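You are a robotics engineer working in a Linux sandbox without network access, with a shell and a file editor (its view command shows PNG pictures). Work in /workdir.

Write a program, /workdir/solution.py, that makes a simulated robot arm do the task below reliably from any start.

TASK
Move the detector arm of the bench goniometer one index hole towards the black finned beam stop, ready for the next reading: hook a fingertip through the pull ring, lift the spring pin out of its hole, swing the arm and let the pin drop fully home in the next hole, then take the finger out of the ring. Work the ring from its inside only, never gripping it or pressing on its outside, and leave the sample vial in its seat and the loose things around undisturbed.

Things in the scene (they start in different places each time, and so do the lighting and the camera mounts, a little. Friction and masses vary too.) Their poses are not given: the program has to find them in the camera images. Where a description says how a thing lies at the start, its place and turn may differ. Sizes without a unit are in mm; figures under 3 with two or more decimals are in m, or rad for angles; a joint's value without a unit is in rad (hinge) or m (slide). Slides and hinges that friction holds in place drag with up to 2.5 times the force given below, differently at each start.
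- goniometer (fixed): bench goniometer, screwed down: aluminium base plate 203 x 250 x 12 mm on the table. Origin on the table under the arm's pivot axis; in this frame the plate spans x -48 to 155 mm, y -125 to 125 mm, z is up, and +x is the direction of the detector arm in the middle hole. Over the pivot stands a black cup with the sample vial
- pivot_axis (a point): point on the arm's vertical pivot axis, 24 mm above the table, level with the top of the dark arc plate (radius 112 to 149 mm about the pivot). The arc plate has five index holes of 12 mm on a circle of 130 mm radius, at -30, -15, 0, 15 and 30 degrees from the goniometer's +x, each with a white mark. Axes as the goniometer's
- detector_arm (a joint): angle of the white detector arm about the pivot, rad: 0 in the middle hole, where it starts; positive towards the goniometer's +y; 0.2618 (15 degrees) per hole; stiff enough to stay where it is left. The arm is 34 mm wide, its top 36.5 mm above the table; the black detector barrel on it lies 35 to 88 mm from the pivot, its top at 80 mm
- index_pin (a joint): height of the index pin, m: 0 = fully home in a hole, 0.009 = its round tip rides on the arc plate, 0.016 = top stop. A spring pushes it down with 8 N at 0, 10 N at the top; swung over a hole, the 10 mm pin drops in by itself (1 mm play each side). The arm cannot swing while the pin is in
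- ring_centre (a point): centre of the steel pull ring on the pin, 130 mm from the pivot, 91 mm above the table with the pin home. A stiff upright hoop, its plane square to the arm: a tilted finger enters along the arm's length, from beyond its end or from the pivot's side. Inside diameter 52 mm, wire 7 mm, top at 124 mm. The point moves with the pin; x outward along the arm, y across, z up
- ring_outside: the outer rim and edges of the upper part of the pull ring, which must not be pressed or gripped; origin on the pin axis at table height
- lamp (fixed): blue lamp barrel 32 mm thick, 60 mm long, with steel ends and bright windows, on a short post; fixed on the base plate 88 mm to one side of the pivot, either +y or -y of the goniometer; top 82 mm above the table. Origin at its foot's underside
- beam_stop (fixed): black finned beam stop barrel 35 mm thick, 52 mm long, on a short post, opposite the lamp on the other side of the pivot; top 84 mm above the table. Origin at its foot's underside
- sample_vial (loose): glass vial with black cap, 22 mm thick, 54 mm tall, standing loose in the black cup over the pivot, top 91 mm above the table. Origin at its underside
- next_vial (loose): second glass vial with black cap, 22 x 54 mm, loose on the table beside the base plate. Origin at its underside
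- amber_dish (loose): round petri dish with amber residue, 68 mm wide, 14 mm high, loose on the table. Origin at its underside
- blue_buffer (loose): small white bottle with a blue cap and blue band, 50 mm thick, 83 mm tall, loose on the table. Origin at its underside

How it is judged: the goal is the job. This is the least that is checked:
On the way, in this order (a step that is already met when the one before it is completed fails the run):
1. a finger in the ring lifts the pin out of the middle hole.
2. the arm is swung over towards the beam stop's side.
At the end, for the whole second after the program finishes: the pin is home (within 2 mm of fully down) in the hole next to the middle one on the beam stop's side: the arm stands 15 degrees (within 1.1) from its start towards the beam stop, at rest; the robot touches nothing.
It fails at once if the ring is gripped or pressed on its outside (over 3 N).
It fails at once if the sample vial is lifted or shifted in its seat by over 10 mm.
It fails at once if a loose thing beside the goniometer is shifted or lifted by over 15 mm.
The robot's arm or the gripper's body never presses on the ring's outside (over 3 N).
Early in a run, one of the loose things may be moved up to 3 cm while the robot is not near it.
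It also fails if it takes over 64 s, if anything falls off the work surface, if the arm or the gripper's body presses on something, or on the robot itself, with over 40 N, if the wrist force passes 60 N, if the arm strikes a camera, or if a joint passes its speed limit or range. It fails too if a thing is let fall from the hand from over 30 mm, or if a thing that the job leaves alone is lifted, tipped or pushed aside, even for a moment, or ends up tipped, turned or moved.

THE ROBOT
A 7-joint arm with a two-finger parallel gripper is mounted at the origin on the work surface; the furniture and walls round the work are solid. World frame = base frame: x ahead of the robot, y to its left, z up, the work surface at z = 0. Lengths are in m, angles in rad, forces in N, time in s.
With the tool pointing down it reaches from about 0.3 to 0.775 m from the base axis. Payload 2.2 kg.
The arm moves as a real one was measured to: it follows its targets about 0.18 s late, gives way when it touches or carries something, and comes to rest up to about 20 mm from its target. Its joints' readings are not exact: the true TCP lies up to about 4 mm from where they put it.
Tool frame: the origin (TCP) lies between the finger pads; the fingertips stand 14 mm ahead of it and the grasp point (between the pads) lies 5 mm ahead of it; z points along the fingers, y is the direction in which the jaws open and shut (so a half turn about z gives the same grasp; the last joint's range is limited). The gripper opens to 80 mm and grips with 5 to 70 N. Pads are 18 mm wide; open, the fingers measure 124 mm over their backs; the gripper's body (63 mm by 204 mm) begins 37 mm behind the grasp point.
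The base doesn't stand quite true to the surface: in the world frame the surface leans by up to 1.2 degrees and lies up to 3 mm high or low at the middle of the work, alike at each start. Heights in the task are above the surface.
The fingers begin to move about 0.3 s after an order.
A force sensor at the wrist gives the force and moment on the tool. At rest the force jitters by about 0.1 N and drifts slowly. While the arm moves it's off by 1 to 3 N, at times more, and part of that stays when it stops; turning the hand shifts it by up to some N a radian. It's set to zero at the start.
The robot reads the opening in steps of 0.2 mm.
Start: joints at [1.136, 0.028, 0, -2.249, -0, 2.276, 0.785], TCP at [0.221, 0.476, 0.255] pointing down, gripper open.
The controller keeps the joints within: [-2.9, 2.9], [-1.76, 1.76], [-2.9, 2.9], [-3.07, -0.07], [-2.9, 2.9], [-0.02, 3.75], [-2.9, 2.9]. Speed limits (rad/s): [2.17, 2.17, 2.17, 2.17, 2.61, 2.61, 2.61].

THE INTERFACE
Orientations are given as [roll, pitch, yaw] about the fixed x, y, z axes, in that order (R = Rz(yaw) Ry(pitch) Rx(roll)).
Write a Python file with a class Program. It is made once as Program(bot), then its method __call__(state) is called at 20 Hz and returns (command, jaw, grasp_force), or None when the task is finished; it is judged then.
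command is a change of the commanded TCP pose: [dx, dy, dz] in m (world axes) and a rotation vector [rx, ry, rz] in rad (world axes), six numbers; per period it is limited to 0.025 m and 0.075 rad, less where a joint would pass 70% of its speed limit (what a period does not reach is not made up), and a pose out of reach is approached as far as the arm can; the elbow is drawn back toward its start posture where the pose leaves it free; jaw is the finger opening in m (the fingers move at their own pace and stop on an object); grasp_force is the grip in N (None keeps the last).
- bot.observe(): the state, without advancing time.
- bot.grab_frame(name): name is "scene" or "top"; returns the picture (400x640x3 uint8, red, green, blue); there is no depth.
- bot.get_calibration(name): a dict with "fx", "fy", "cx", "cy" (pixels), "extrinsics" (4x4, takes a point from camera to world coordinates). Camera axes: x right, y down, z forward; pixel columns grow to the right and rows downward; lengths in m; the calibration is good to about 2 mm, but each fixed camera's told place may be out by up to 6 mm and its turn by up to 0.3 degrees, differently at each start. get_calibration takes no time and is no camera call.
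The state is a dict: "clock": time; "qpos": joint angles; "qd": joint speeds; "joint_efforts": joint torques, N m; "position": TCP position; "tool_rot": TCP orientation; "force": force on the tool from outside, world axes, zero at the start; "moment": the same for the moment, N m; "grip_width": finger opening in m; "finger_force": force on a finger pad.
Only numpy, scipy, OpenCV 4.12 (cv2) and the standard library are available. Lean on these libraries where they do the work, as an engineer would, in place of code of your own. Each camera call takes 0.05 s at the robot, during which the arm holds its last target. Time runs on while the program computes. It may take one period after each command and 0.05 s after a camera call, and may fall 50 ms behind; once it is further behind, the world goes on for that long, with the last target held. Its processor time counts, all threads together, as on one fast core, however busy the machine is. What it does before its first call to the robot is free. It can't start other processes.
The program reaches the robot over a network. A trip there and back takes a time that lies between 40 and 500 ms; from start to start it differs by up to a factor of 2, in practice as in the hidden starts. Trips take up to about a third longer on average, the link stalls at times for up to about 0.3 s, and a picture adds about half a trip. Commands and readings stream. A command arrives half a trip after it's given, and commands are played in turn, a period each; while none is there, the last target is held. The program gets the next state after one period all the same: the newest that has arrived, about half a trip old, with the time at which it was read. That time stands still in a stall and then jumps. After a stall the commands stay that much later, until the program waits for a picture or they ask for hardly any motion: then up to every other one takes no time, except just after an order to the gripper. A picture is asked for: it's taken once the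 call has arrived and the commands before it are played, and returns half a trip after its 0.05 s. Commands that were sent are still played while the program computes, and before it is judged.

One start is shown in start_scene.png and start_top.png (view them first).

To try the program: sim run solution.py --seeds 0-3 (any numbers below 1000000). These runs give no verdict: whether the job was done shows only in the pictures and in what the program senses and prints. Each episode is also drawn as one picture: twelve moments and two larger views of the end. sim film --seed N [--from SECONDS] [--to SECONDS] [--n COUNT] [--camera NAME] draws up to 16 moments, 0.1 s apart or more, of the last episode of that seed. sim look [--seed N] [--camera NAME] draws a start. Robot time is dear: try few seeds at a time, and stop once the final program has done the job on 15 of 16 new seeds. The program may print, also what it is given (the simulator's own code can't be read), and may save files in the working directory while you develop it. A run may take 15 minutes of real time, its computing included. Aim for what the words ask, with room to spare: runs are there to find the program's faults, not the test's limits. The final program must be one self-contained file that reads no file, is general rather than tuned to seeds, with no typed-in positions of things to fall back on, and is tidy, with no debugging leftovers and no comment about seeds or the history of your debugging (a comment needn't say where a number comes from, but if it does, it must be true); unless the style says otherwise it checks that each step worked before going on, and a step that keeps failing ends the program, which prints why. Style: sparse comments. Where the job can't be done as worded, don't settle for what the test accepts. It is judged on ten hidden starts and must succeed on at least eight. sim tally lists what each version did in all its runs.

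View /workdir/start_scene.png

View /workdir/start_top.png

```bash
cd /workdir; ls -la; sim --help; sim run --help; sim look --help; sim film --help; nproc; python3 -c "import matplotlib; print(matplotlib.__version__)"
```

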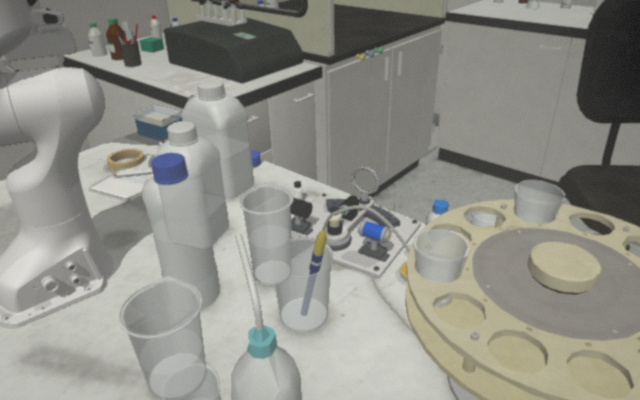

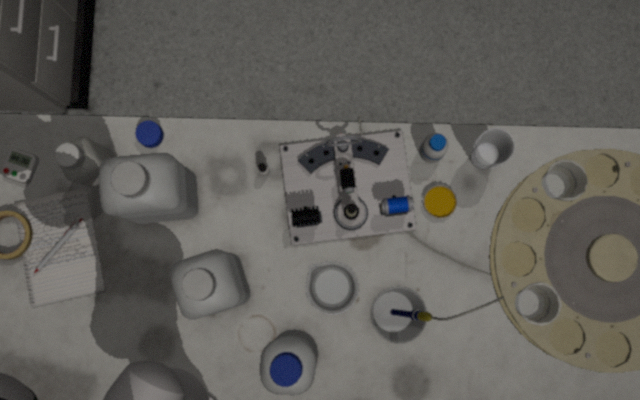

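```text
total 748
drwxr-xr-x  3 agent agent   4096 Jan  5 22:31 .
drwxr-xr-x 23 root  root    4096 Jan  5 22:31 ..
drwxr-xr-x  2 agent agent   4096 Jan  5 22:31 pics
-rw-r--r--  1 agent agent 373981 Jan  1  1970 start_scene.png
-rw-r--r--  1 agent agent 373016 Jan  1  1970 start_top.png
usage: sim [-h] {run,look,film,tally} ...

positional arguments:
  {run,look,film,tally}

options:
  -h, --help            show this help message and exit
usage: sim run [-h] [--seeds SEEDS] [--film] program

positional arguments:
  program

options:
  -h, --help     show this help message and exit
  --seeds SEEDS
  --film
usage: sim look [-h] [--seed SEED] [--camera CAMERA]

options:
  -h, --help       show this help message and exit
  --seed SEED
  --camera CAMERA
usage: sim film [-h] [--seed SEED] [--from START] [--to STOP] [--n N]
                [--camera CAMERA]

options:
  -h, --help       show this help message and exit
  --seed SEED
  --from START
  --to STOP
  --n N
  --camera CAMERA
4
Traceback (most recent call last):
  File "<string>", line 1, in <module>
    import matplotlib; print(matplotlib.__version__)
    ^^^^^^^^^^^^^^^^^
ModuleNotFoundError: No module named 'matplotlib'
```

```bash
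cd /workdir; for s in 0 1 2 3 4 5; do sim look --seed $s; done; sim look --seed 0 --camera foo; ls pics; sim tally
```

```text
picture: /workdir/pics/look_1.png
picture: /workdir/pics/look_2.png
picture: /workdir/pics/look_3.png
picture: /workdir/pics/look_4.png
picture: /workdir/pics/look_5.png
picture: /workdir/pics/look_6.png
look_1.png
look_2.png
look_3.png
look_4.png
look_5.png
look_6.png
no runs yet
refused: cameras: scene, top
```

```bash
cd /workdir; python3 -c "
import cv2
print(cv2.imread('pics/look_1.png').shape)
a=cv2.imread('start_top.png')[100:270,250:480];b=cv2.imread('start_scene.png')[130:300,240:470]
import numpy as np
cv2.imwrite('z.png',np.hstack([cv2.resize(x,None,fx=4,fy=4,interpolation=cv2.INTER_CUBIC) for x in (a,b)]))"
```

View /workdir/z.png

View /workdir/pics/look_1.png

```text
(400, 640, 3)
```

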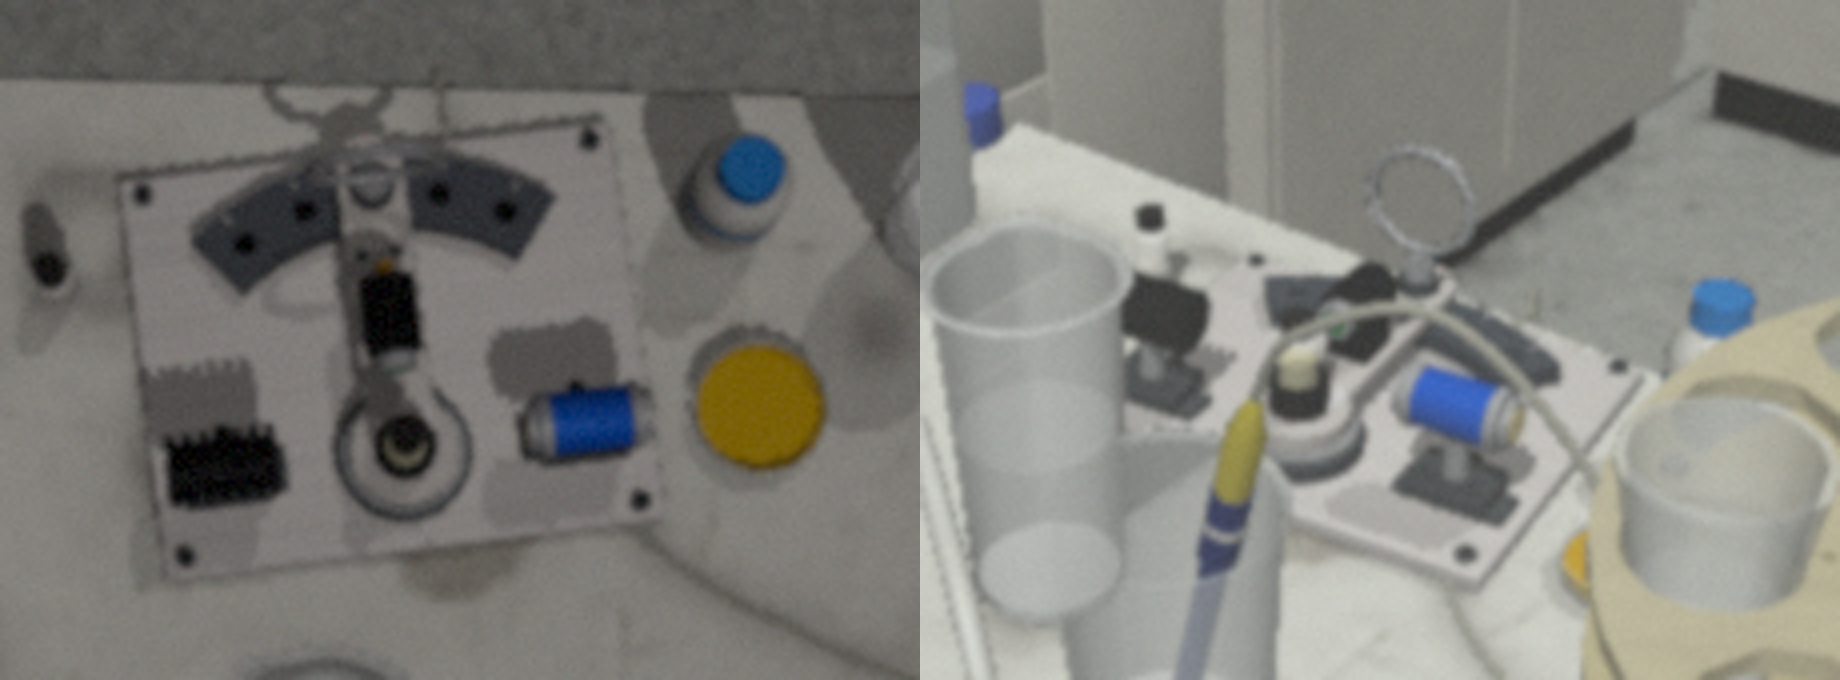

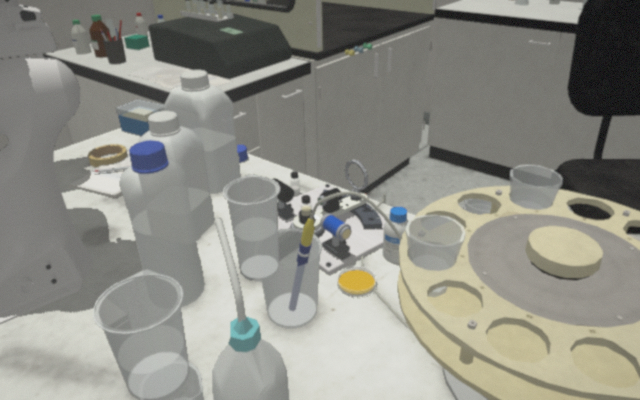

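```bash
cd /workdir; for s in 0 1 2 3 4 5 6 7 8 9 10 11; do sim look --seed $s --camera top; done >/dev/null; python3 -c "
import cv2,numpy as np
I=[cv2.imread(f'pics/look_{i}.png') for i in range(1,19)]
T=[cv2.resize(x[80:330,190:520],None,fx=1.5,fy=1.5) for x in I[6:]]
cv2.imwrite('z.png',np.vstack([np.hstack(T[i:i+4]) for i in (0,4,8)]))
cv2.imwrite('z2.png',np.vstack([np.hstack(I[i:i+3]) for i in (0,3)]))"
```

View /workdir/z.png

View /workdir/z2.png

```text
[ WARN:0@0.049] global loadsave.cpp:275 findDecoder imread_('pics/look_7.png'): can't open/read file: check file path/integrity
Traceback (most recent call last):
  File "<string>", line 4, in <module>
    T=[cv2.resize(x[80:330,190:520],None,fx=1.5,fy=1.5) for x in I[6:]]
                  ~^^^^^^^^^^^^^^^^
TypeError: 'NoneType' object is not subscriptable
```

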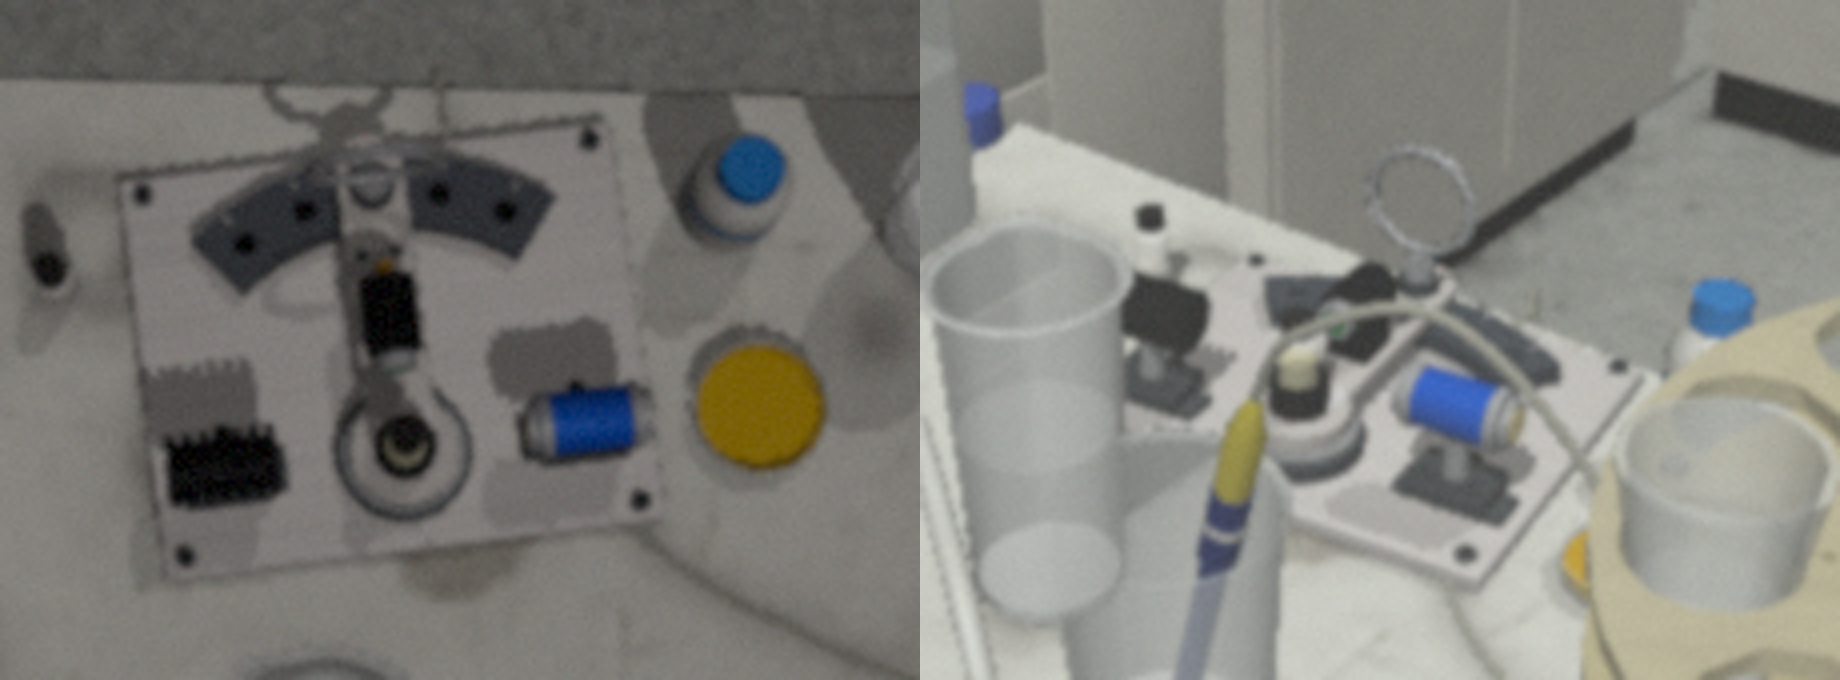

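```text
The path /workdir/z2.png does not exist. Please provide a valid path.
```

```bash
cd /workdir; ls pics; python3 -c "
import cv2,numpy as np
I=[cv2.imread(f'pics/look_{i}.png') for i in range(1,20) if i!=7]
T=[cv2.resize(x[80:330,190:520],None,fx=1.5,fy=1.5) for x in I[6:]]
cv2.imwrite('z.png',np.vstack([np.hstack(T[i:i+4]) for i in (0,4,8)]))
cv2.imwrite('z2.png',np.vstack([np.hstack(I[i:i+3]) for i in (0,3)]))"
```

View /workdir/z.png

View /workdir/z2.png

```text
look_1.png
look_10.png
look_11.png
look_12.png
look_13.png
look_14.png
look_15.png
look_16.png
look_17.png
look_18.png
look_19.png
look_2.png
look_3.png
look_4.png
look_5.png
look_6.png
look_8.png
look_9.png
```

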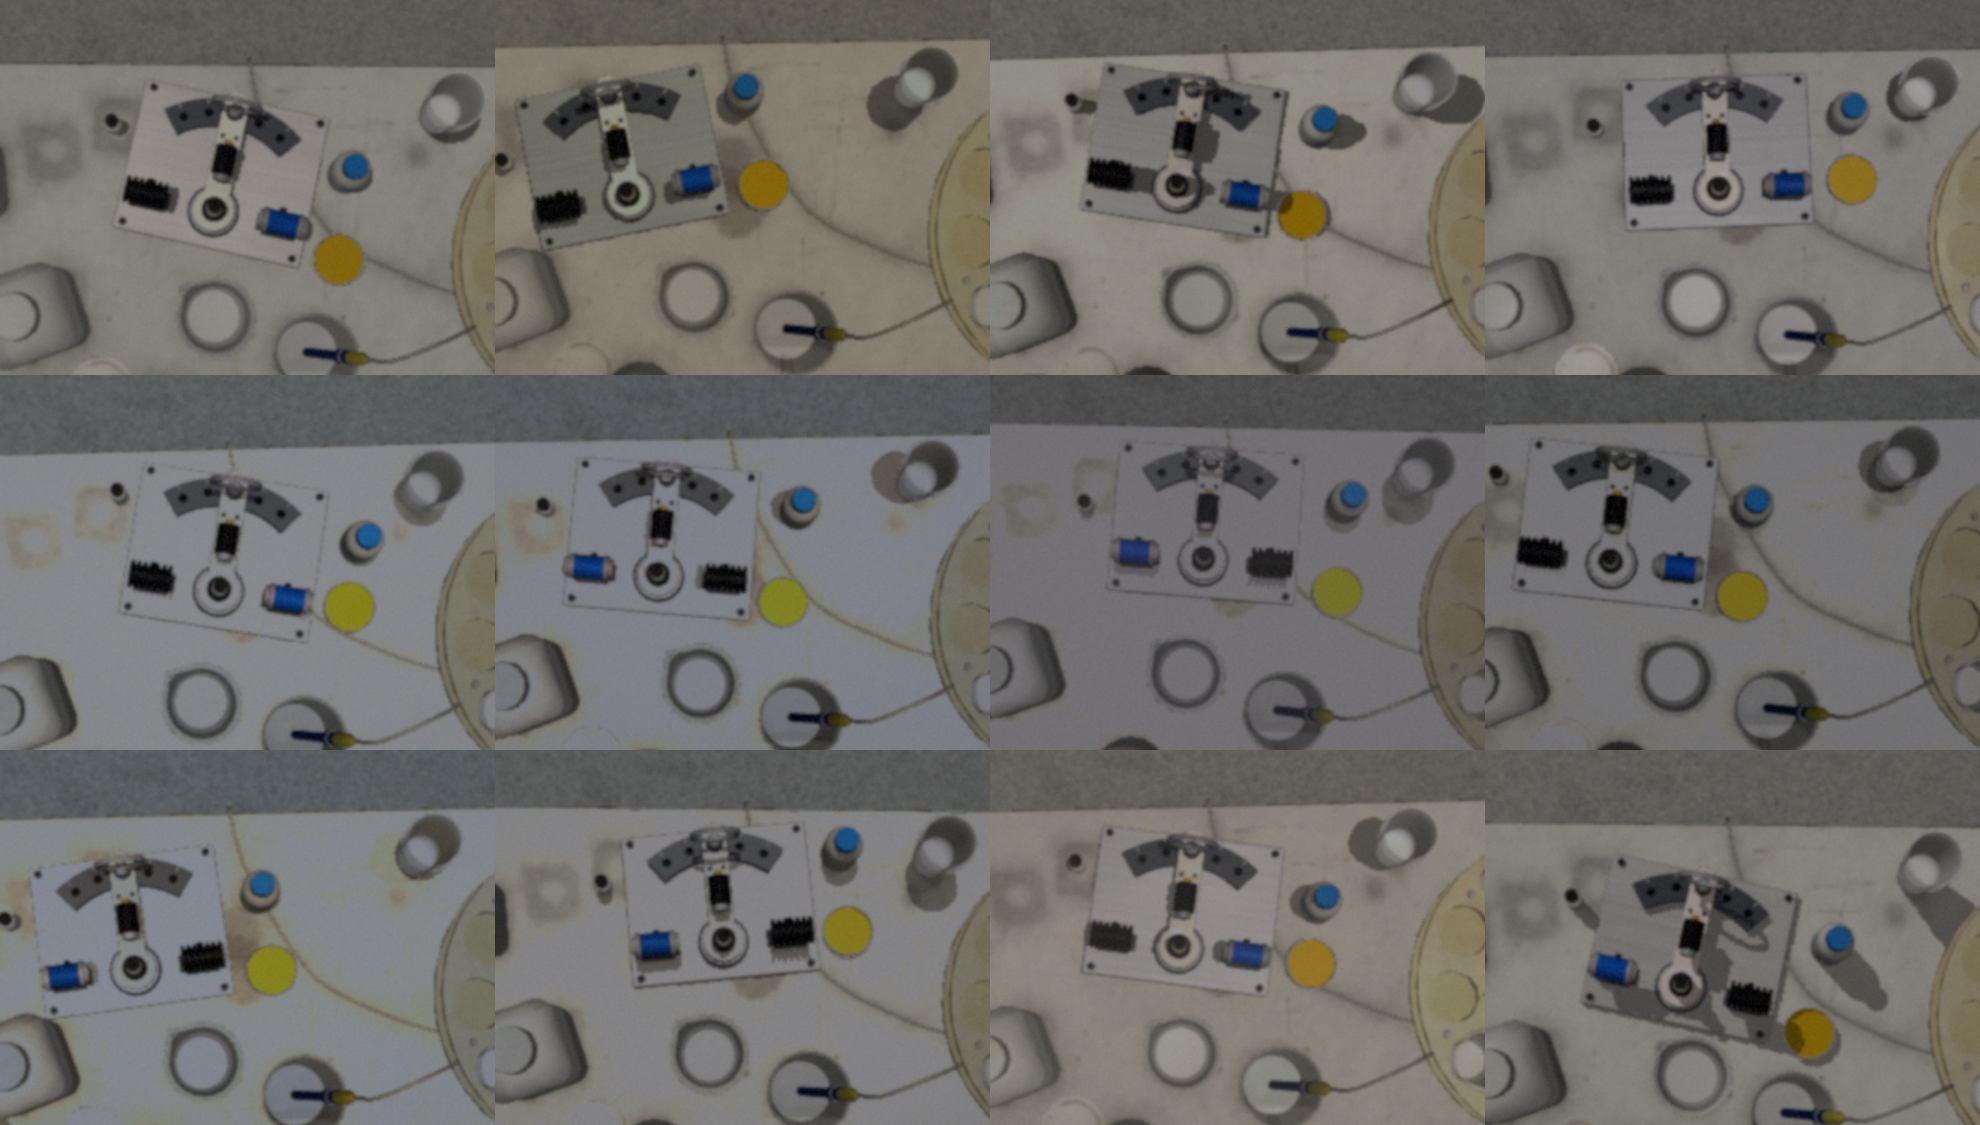

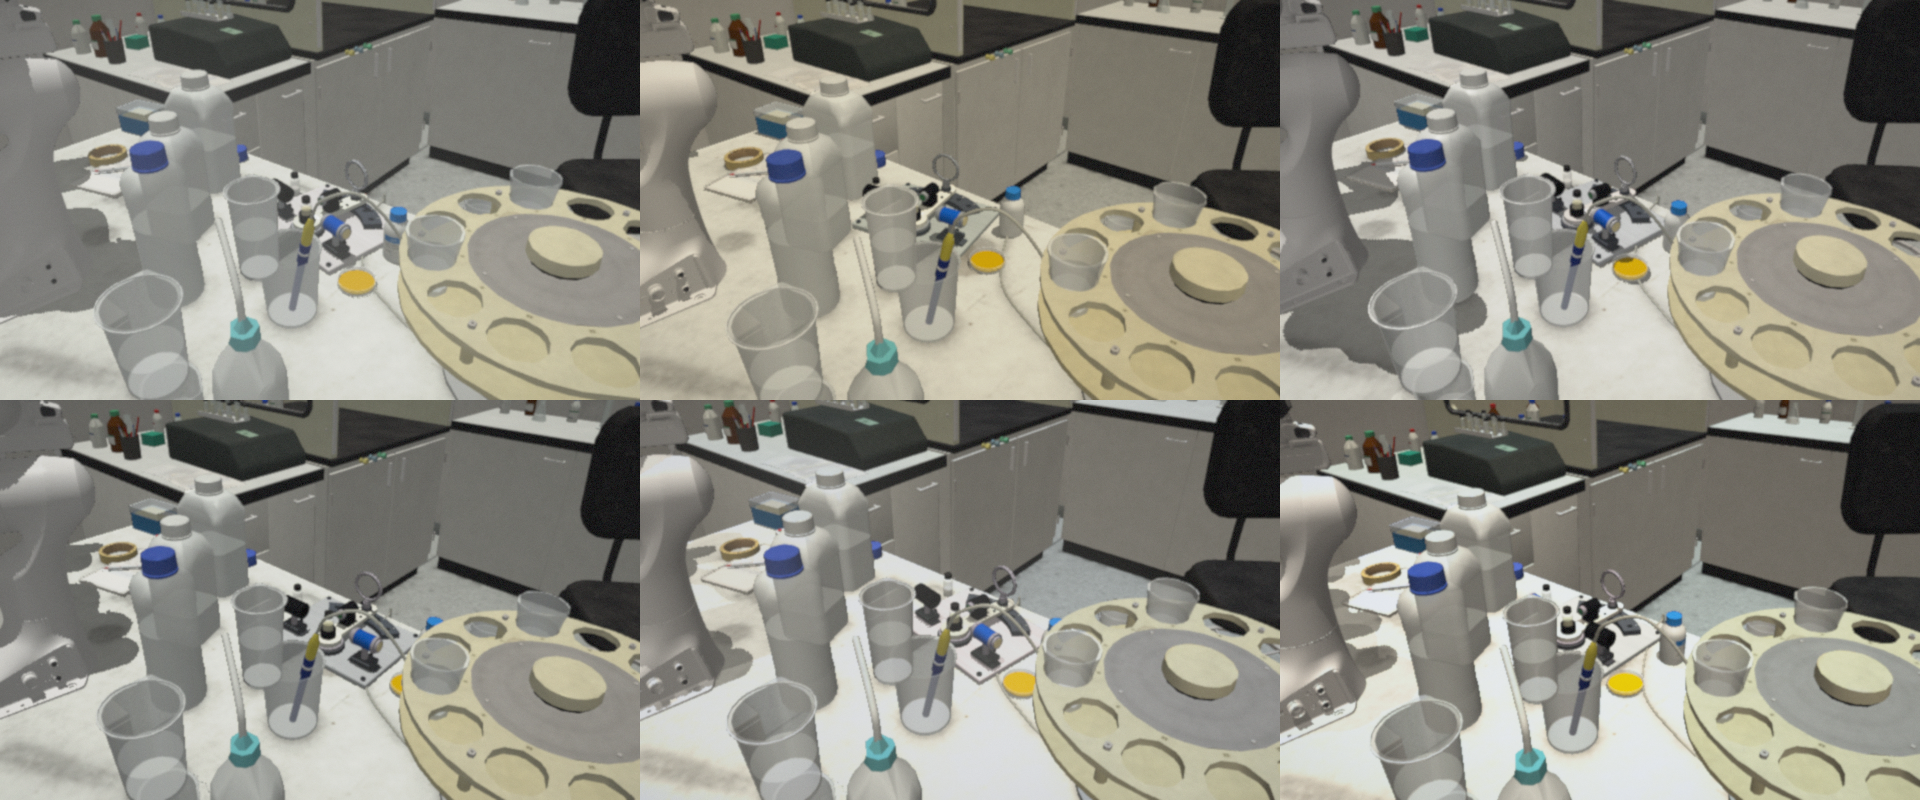

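```bash
cd /workdir; mkdir -p data; cat > probe.py <<'E'
import numpy as np, pickle, time
class Program:
    def __init__(s,bot):
        d={}
        print(bot.observe())
        for n in('top','scene'):
            d[n]=[bot.grab_frame(n) for _ in range(2)]; d[n+'c']=bot.get_calibration(n); print(d[n+'c'],bot.observe()['clock'])
        k=int(d['top'][0].sum())%100000
        print('key',k)
        pickle.dump(d,open(f'/workdir/data/p{k}.pkl','wb'))
    def __call__(s,st): return None
E
sim run probe.py --seeds 0-2; ls data
```

```text
seed 0: ran (1.93 s)
  peaks (forces smoothed over 0.04 s; joint_speed as a share of its limit): {'wrist_N': 0.04, 'joint_speed': 0.0}
  printed:
    {'clock': 0.0, 'qpos': array([ 1.13589789e+00,  3.23280996e-02,  1.04100633e-04, -2.24933831e+00,
           -1.98565294e-07,  2.27661160e+00,  7.85404143e-01]), 'qd': array([-0.00237746, -0.00121764, -0.0019619 ,  0.00016572,  0.00119526,
            0.00396311,  0.00052921]), 'joint_efforts': array([-1.92717614e-01, -3.01380288e+01, -1.54781399e-01,  2.13838330e+01,
            4.74377332e-01,  2.43274377e+00,  2.92121072e-02]), 'position': array([0.22091242, 0.47565731, 0.25208668]), 'tool_rot': array([-3.14158948,  0.00505481,  1.13599494]), 'force': array([0., 0., 0.]), 'moment': array([-0.00243106, -0.0015725 , -0.00365671]), 'finger_force': 0.0, 'grip_width': 0.08058499999999999}
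    {'fx': 701.0063244904153, 'fy': 701.0063244904153, 'cx': 321.97238794602737, 'cy': 190.199144476312, 'extrinsics': array([[ 0.00263271, -0.99151213,  0.12998752,  0.25440077],
           [-0.99996775, -0.00162398,  0.0078656 , -0.29512421],
           [-0.00758774, -0.13000404, -0.99148443,  1.38720756],
           [ 0.        ,  0.        ,  0.        ,  1.        ]])} 0.2667
    {'fx': 503.44917778174135, 'fy': 503.44917778174135, 'cx': 318.74611244444185, 'cy': 197.17960092399858, 'extrinsics': array([[ 0.62869218, -0.41165415,  0.65976284, -0.24911975],
           [-0.77672542, -0.29094942,  0.55861082, -0.86504706],
           [-0.03799684, -0.86364883, -0.50265987,  0.57638172],
           [ 0.        ,  0.        ,  0.        ,  1.        ]])} 0.6
    key 13602
seed 1: ran (1.93 s)
  peaks (forces smoothed over 0.04 s; joint_speed as a share of its limit): {'wrist_N': 0.04, 'joint_speed': 0.0}
  printed:
    {'clock': 0.0, 'qpos': array([ 1.13590044e+00,  3.23304415e-02,  1.00536901e-04, -2.24934085e+00,
            5.23303582e-07,  2.27661836e+00,  7.85399092e-01]), 'qd': array([-0.00203174, -0.00033963,  0.00254872,  0.002211  ,  0.00149203,
            0.00216854,  0.00120654]), 'joint_efforts': array([-1.92160406e-01, -3.01338826e+01, -1.52788191e-01,  2.13887685e+01,
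            4.78070676e-01,  2.43433619e+00,  2.91471896e-02]), 'position': array([0.22091293, 0.4756573 , 0.25208494]), 'tool_rot': array([-3.14158902,  0.00505294,  1.13599852]), 'force': array([0., 0., 0.]), 'moment': array([ 0.00360847, -0.00825602,  0.00244263]), 'finger_force': 0.0, 'grip_width': 0.08058499999999999}
    {'fx': 701.0063244904153, 'fy': 701.0063244904153, 'cx': 321.97238794602737, 'cy': 190.199144476312, 'extrinsics': array([[-0.01921003, -0.99422862,  0.10554819,  0.25416368],
           [-0.99980304,  0.01962894,  0.00293139, -0.30577139],
           [-0.00498627, -0.10547109, -0.99440987,  1.38262234],
           [ 0.        ,  0.        ,  0.        ,  1.        ]])} 0.2833
    {'fx': 503.44917778174135, 'fy': 503.44917778174135, 'cx': 318.74611244444185, 'cy': 197.17960092399858, 'extrinsics': array([[ 0.63496848, -0.39276539,  0.6652446 , -0.23294063],
           [-0.77243111, -0.30845154,  0.55516469, -0.84668839],
           [-0.01285376, -0.8663677 , -0.49924121,  0.57917927],
           [ 0.        ,  0.        ,  0.        ,  1.        ]])} 0.6
    key 59542
seed 2: ran (1.89 s)
  peaks (forces smoothed over 0.04 s; joint_speed as a share of its limit): {'wrist_N': 0.04, 'joint_speed': 0.0}
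  printed:
    {'clock': 0.0, 'qpos': array([ 1.13590388e+00,  3.23305289e-02,  1.02180431e-04, -2.24933855e+00,
           -2.25690945e-06,  2.27662041e+00,  7.85400795e-01]), 'qd': array([ 0.00146053,  0.00060366,  0.00141293, -0.00155786,  0.00120018,
            0.00096221,  0.00047572]), 'joint_efforts': array([-1.92792412e-01, -3.01376883e+01, -1.58984949e-01,  2.13837878e+01,
            4.75513216e-01,  2.43302516e+00,  2.47273835e-02]), 'position': array([0.22091131, 0.47565951, 0.25208607]), 'tool_rot': array([-3.14159108,  0.00504867,  1.1360037 ]), 'force': array([0., 0., 0.]), 'moment': array([ 0.00090878,  0.00474117, -0.00258222]), 'finger_force': 0.0, 'grip_width': 0.08058499999999999}
    {'fx': 701.0063244904153, 'fy': 701.0063244904153, 'cx': 321.97238794602737, 'cy': 190.199144476312, 'extrinsics': array([[-0.02926531, -0.99156555,  0.12625887,  0.24052031],
           [-0.99944174,  0.03106376,  0.01229839, -0.3135722 ],
           [-0.01611673, -0.12582847, -0.99192109,  1.41145813],
           [ 0.        ,  0.        ,  0.        ,  1.        ]])} 0.2667
    {'fx': 503.44917778174135, 'fy': 503.44917778174135, 'cx': 318.74611244444185, 'cy': 197.17960092399858, 'extrinsics': array([[ 0.63746842, -0.39505574,  0.66148694, -0.25375947],
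           [-0.77044752, -0.31939998,  0.55171938, -0.86542934],
           [-0.00668099, -0.86134466, -0.50797711,  0.58498428],
           [ 0.        ,  0.        ,  0.        ,  1.        ]])} 0.5583
    key 92857
3 run
p13602.pkl
p59542.pkl
p92857.pkl
```

```bash
cd /workdir; cat > u.py <<'E'
import numpy as np,cv2,pickle
def proj(c,P):
    E=c['extrinsics'];q=(np.asarray(P,float)-E[:3,3])@E[:3,:3]
    return np.stack([c['fx']*q[...,0]/q[...,2]+c['cx'],c['fy']*q[...,1]/q[...,2]+c['cy']],-1)
def ray(c,u):
    E=c['extrinsics'];d=E[:3,:3]@[(u[0]-c['cx'])/c['fx'],(u[1]-c['cy'])/c['fy'],1];return E[:3,3],d/np.linalg.norm(d)
def onz(c,u,z):
    o,d=ray(c,u);return o+d*(z-o[2])/d[2]
def tri(d,a,b):
    o1,d1=ray(d['topc'],a);o2,d2=ray(d['scenec'],b)
    t=np.linalg.lstsq(np.c_[d1,-d2],o2-o1,rcond=None)[0];p,q=o1+d1*t[0],o2+d2*t[1]
    return np.round((p+q)/2,3),round(np.linalg.norm(p-q),4)
E
python3 -c "
from u import *
d=pickle.load(open('data/p13602.pkl','rb'))
cv2.imwrite('z.png',cv2.resize(np.vstack([d['top'][0],d['scene'][0]])[...,::-1],None,fx=2,fy=2,interpolation=cv2.INTER_CUBIC))
print((d['top'][0].astype(float)-d['top'][1]).std())"
```

View /workdir/z.png

```text
2.6468165157967167
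```

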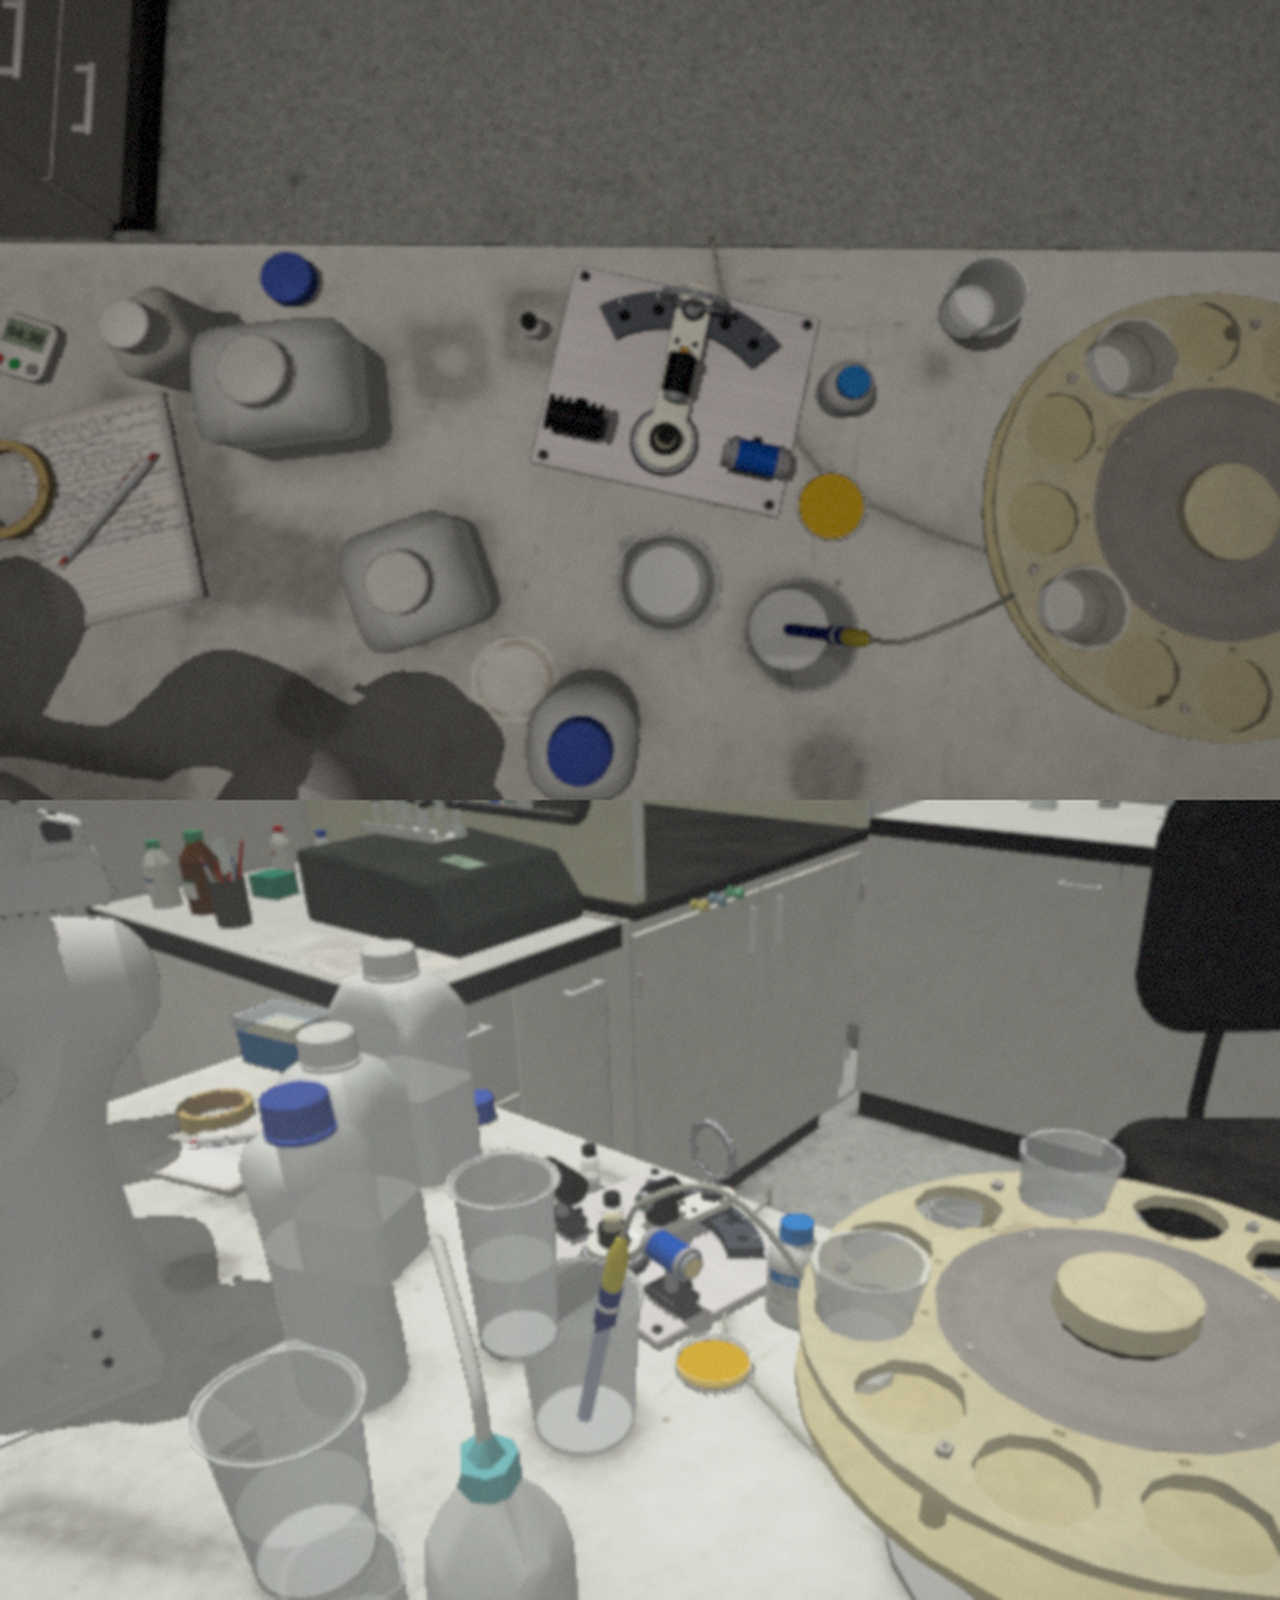

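```bash
cd /workdir; python3 -c "
from u import *
d=pickle.load(open('data/p13602.pkl','rb'))
for n,a,b in [('big',(250,370),(388,950)),('mid',(397,581),(326,1032)),('bluecap',(580,752),(296,1095)),('beaker',(667,582),(503,1177)),('probe',(866,638),(620,1238)),('ring',(697,300),(712,1150)),('vial',(666,436),(612,1196)),('buffer',(853,381),(797,1222)),('cup',(1085,608),(871,1262)),('screw',(769,505),(657,1329)),('knob',(1235,511),(1128,1288)),('cable',(930,632),(690,1186))]:
  print(n,tri(d,np.array(a)/2-.25,(np.array(b)-[0,800])/2-.25))
for u in [(585,276),(807,324),(769,505),(543,454)]: print(onz(d['topc'],np.array(u)/2-.25,.012))
"
```

```text
big (array([0.41 , 0.032, 0.267]), np.float64(0.0004))
mid (array([ 0.24 , -0.088,  0.253]), np.float64(0.0018))
bluecap (array([ 0.111, -0.237,  0.278]), np.float64(0.0009))
beaker (array([ 0.24 , -0.305,  0.172]), np.float64(0.0003))
probe (array([ 0.194, -0.471,  0.197]), np.float64(0.0002))
ring (array([ 0.5  , -0.333,  0.094]), np.float64(0.0011))
vial (array([ 0.373, -0.305,  0.09 ]), np.float64(0.0005))
buffer (array([ 0.424, -0.479,  0.097]), np.float64(0.0015))
cup (array([ 0.221, -0.646,  0.231]), np.float64(0.0033))
screw (array([ 0.312, -0.406,  0.014]), np.float64(0.0008))
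knob (array([ 0.3  , -0.774,  0.221]), np.float64(0.0001))
cable (array([ 0.205, -0.519,  0.249]), np.float64(0.0102))
[ 0.5403346  -0.22452327  0.012     ]
[ 0.49198475 -0.44560187  0.012     ]
[ 0.31257319 -0.40626752  0.012     ]
[ 0.36204926 -0.18466927  0.012     ]
```

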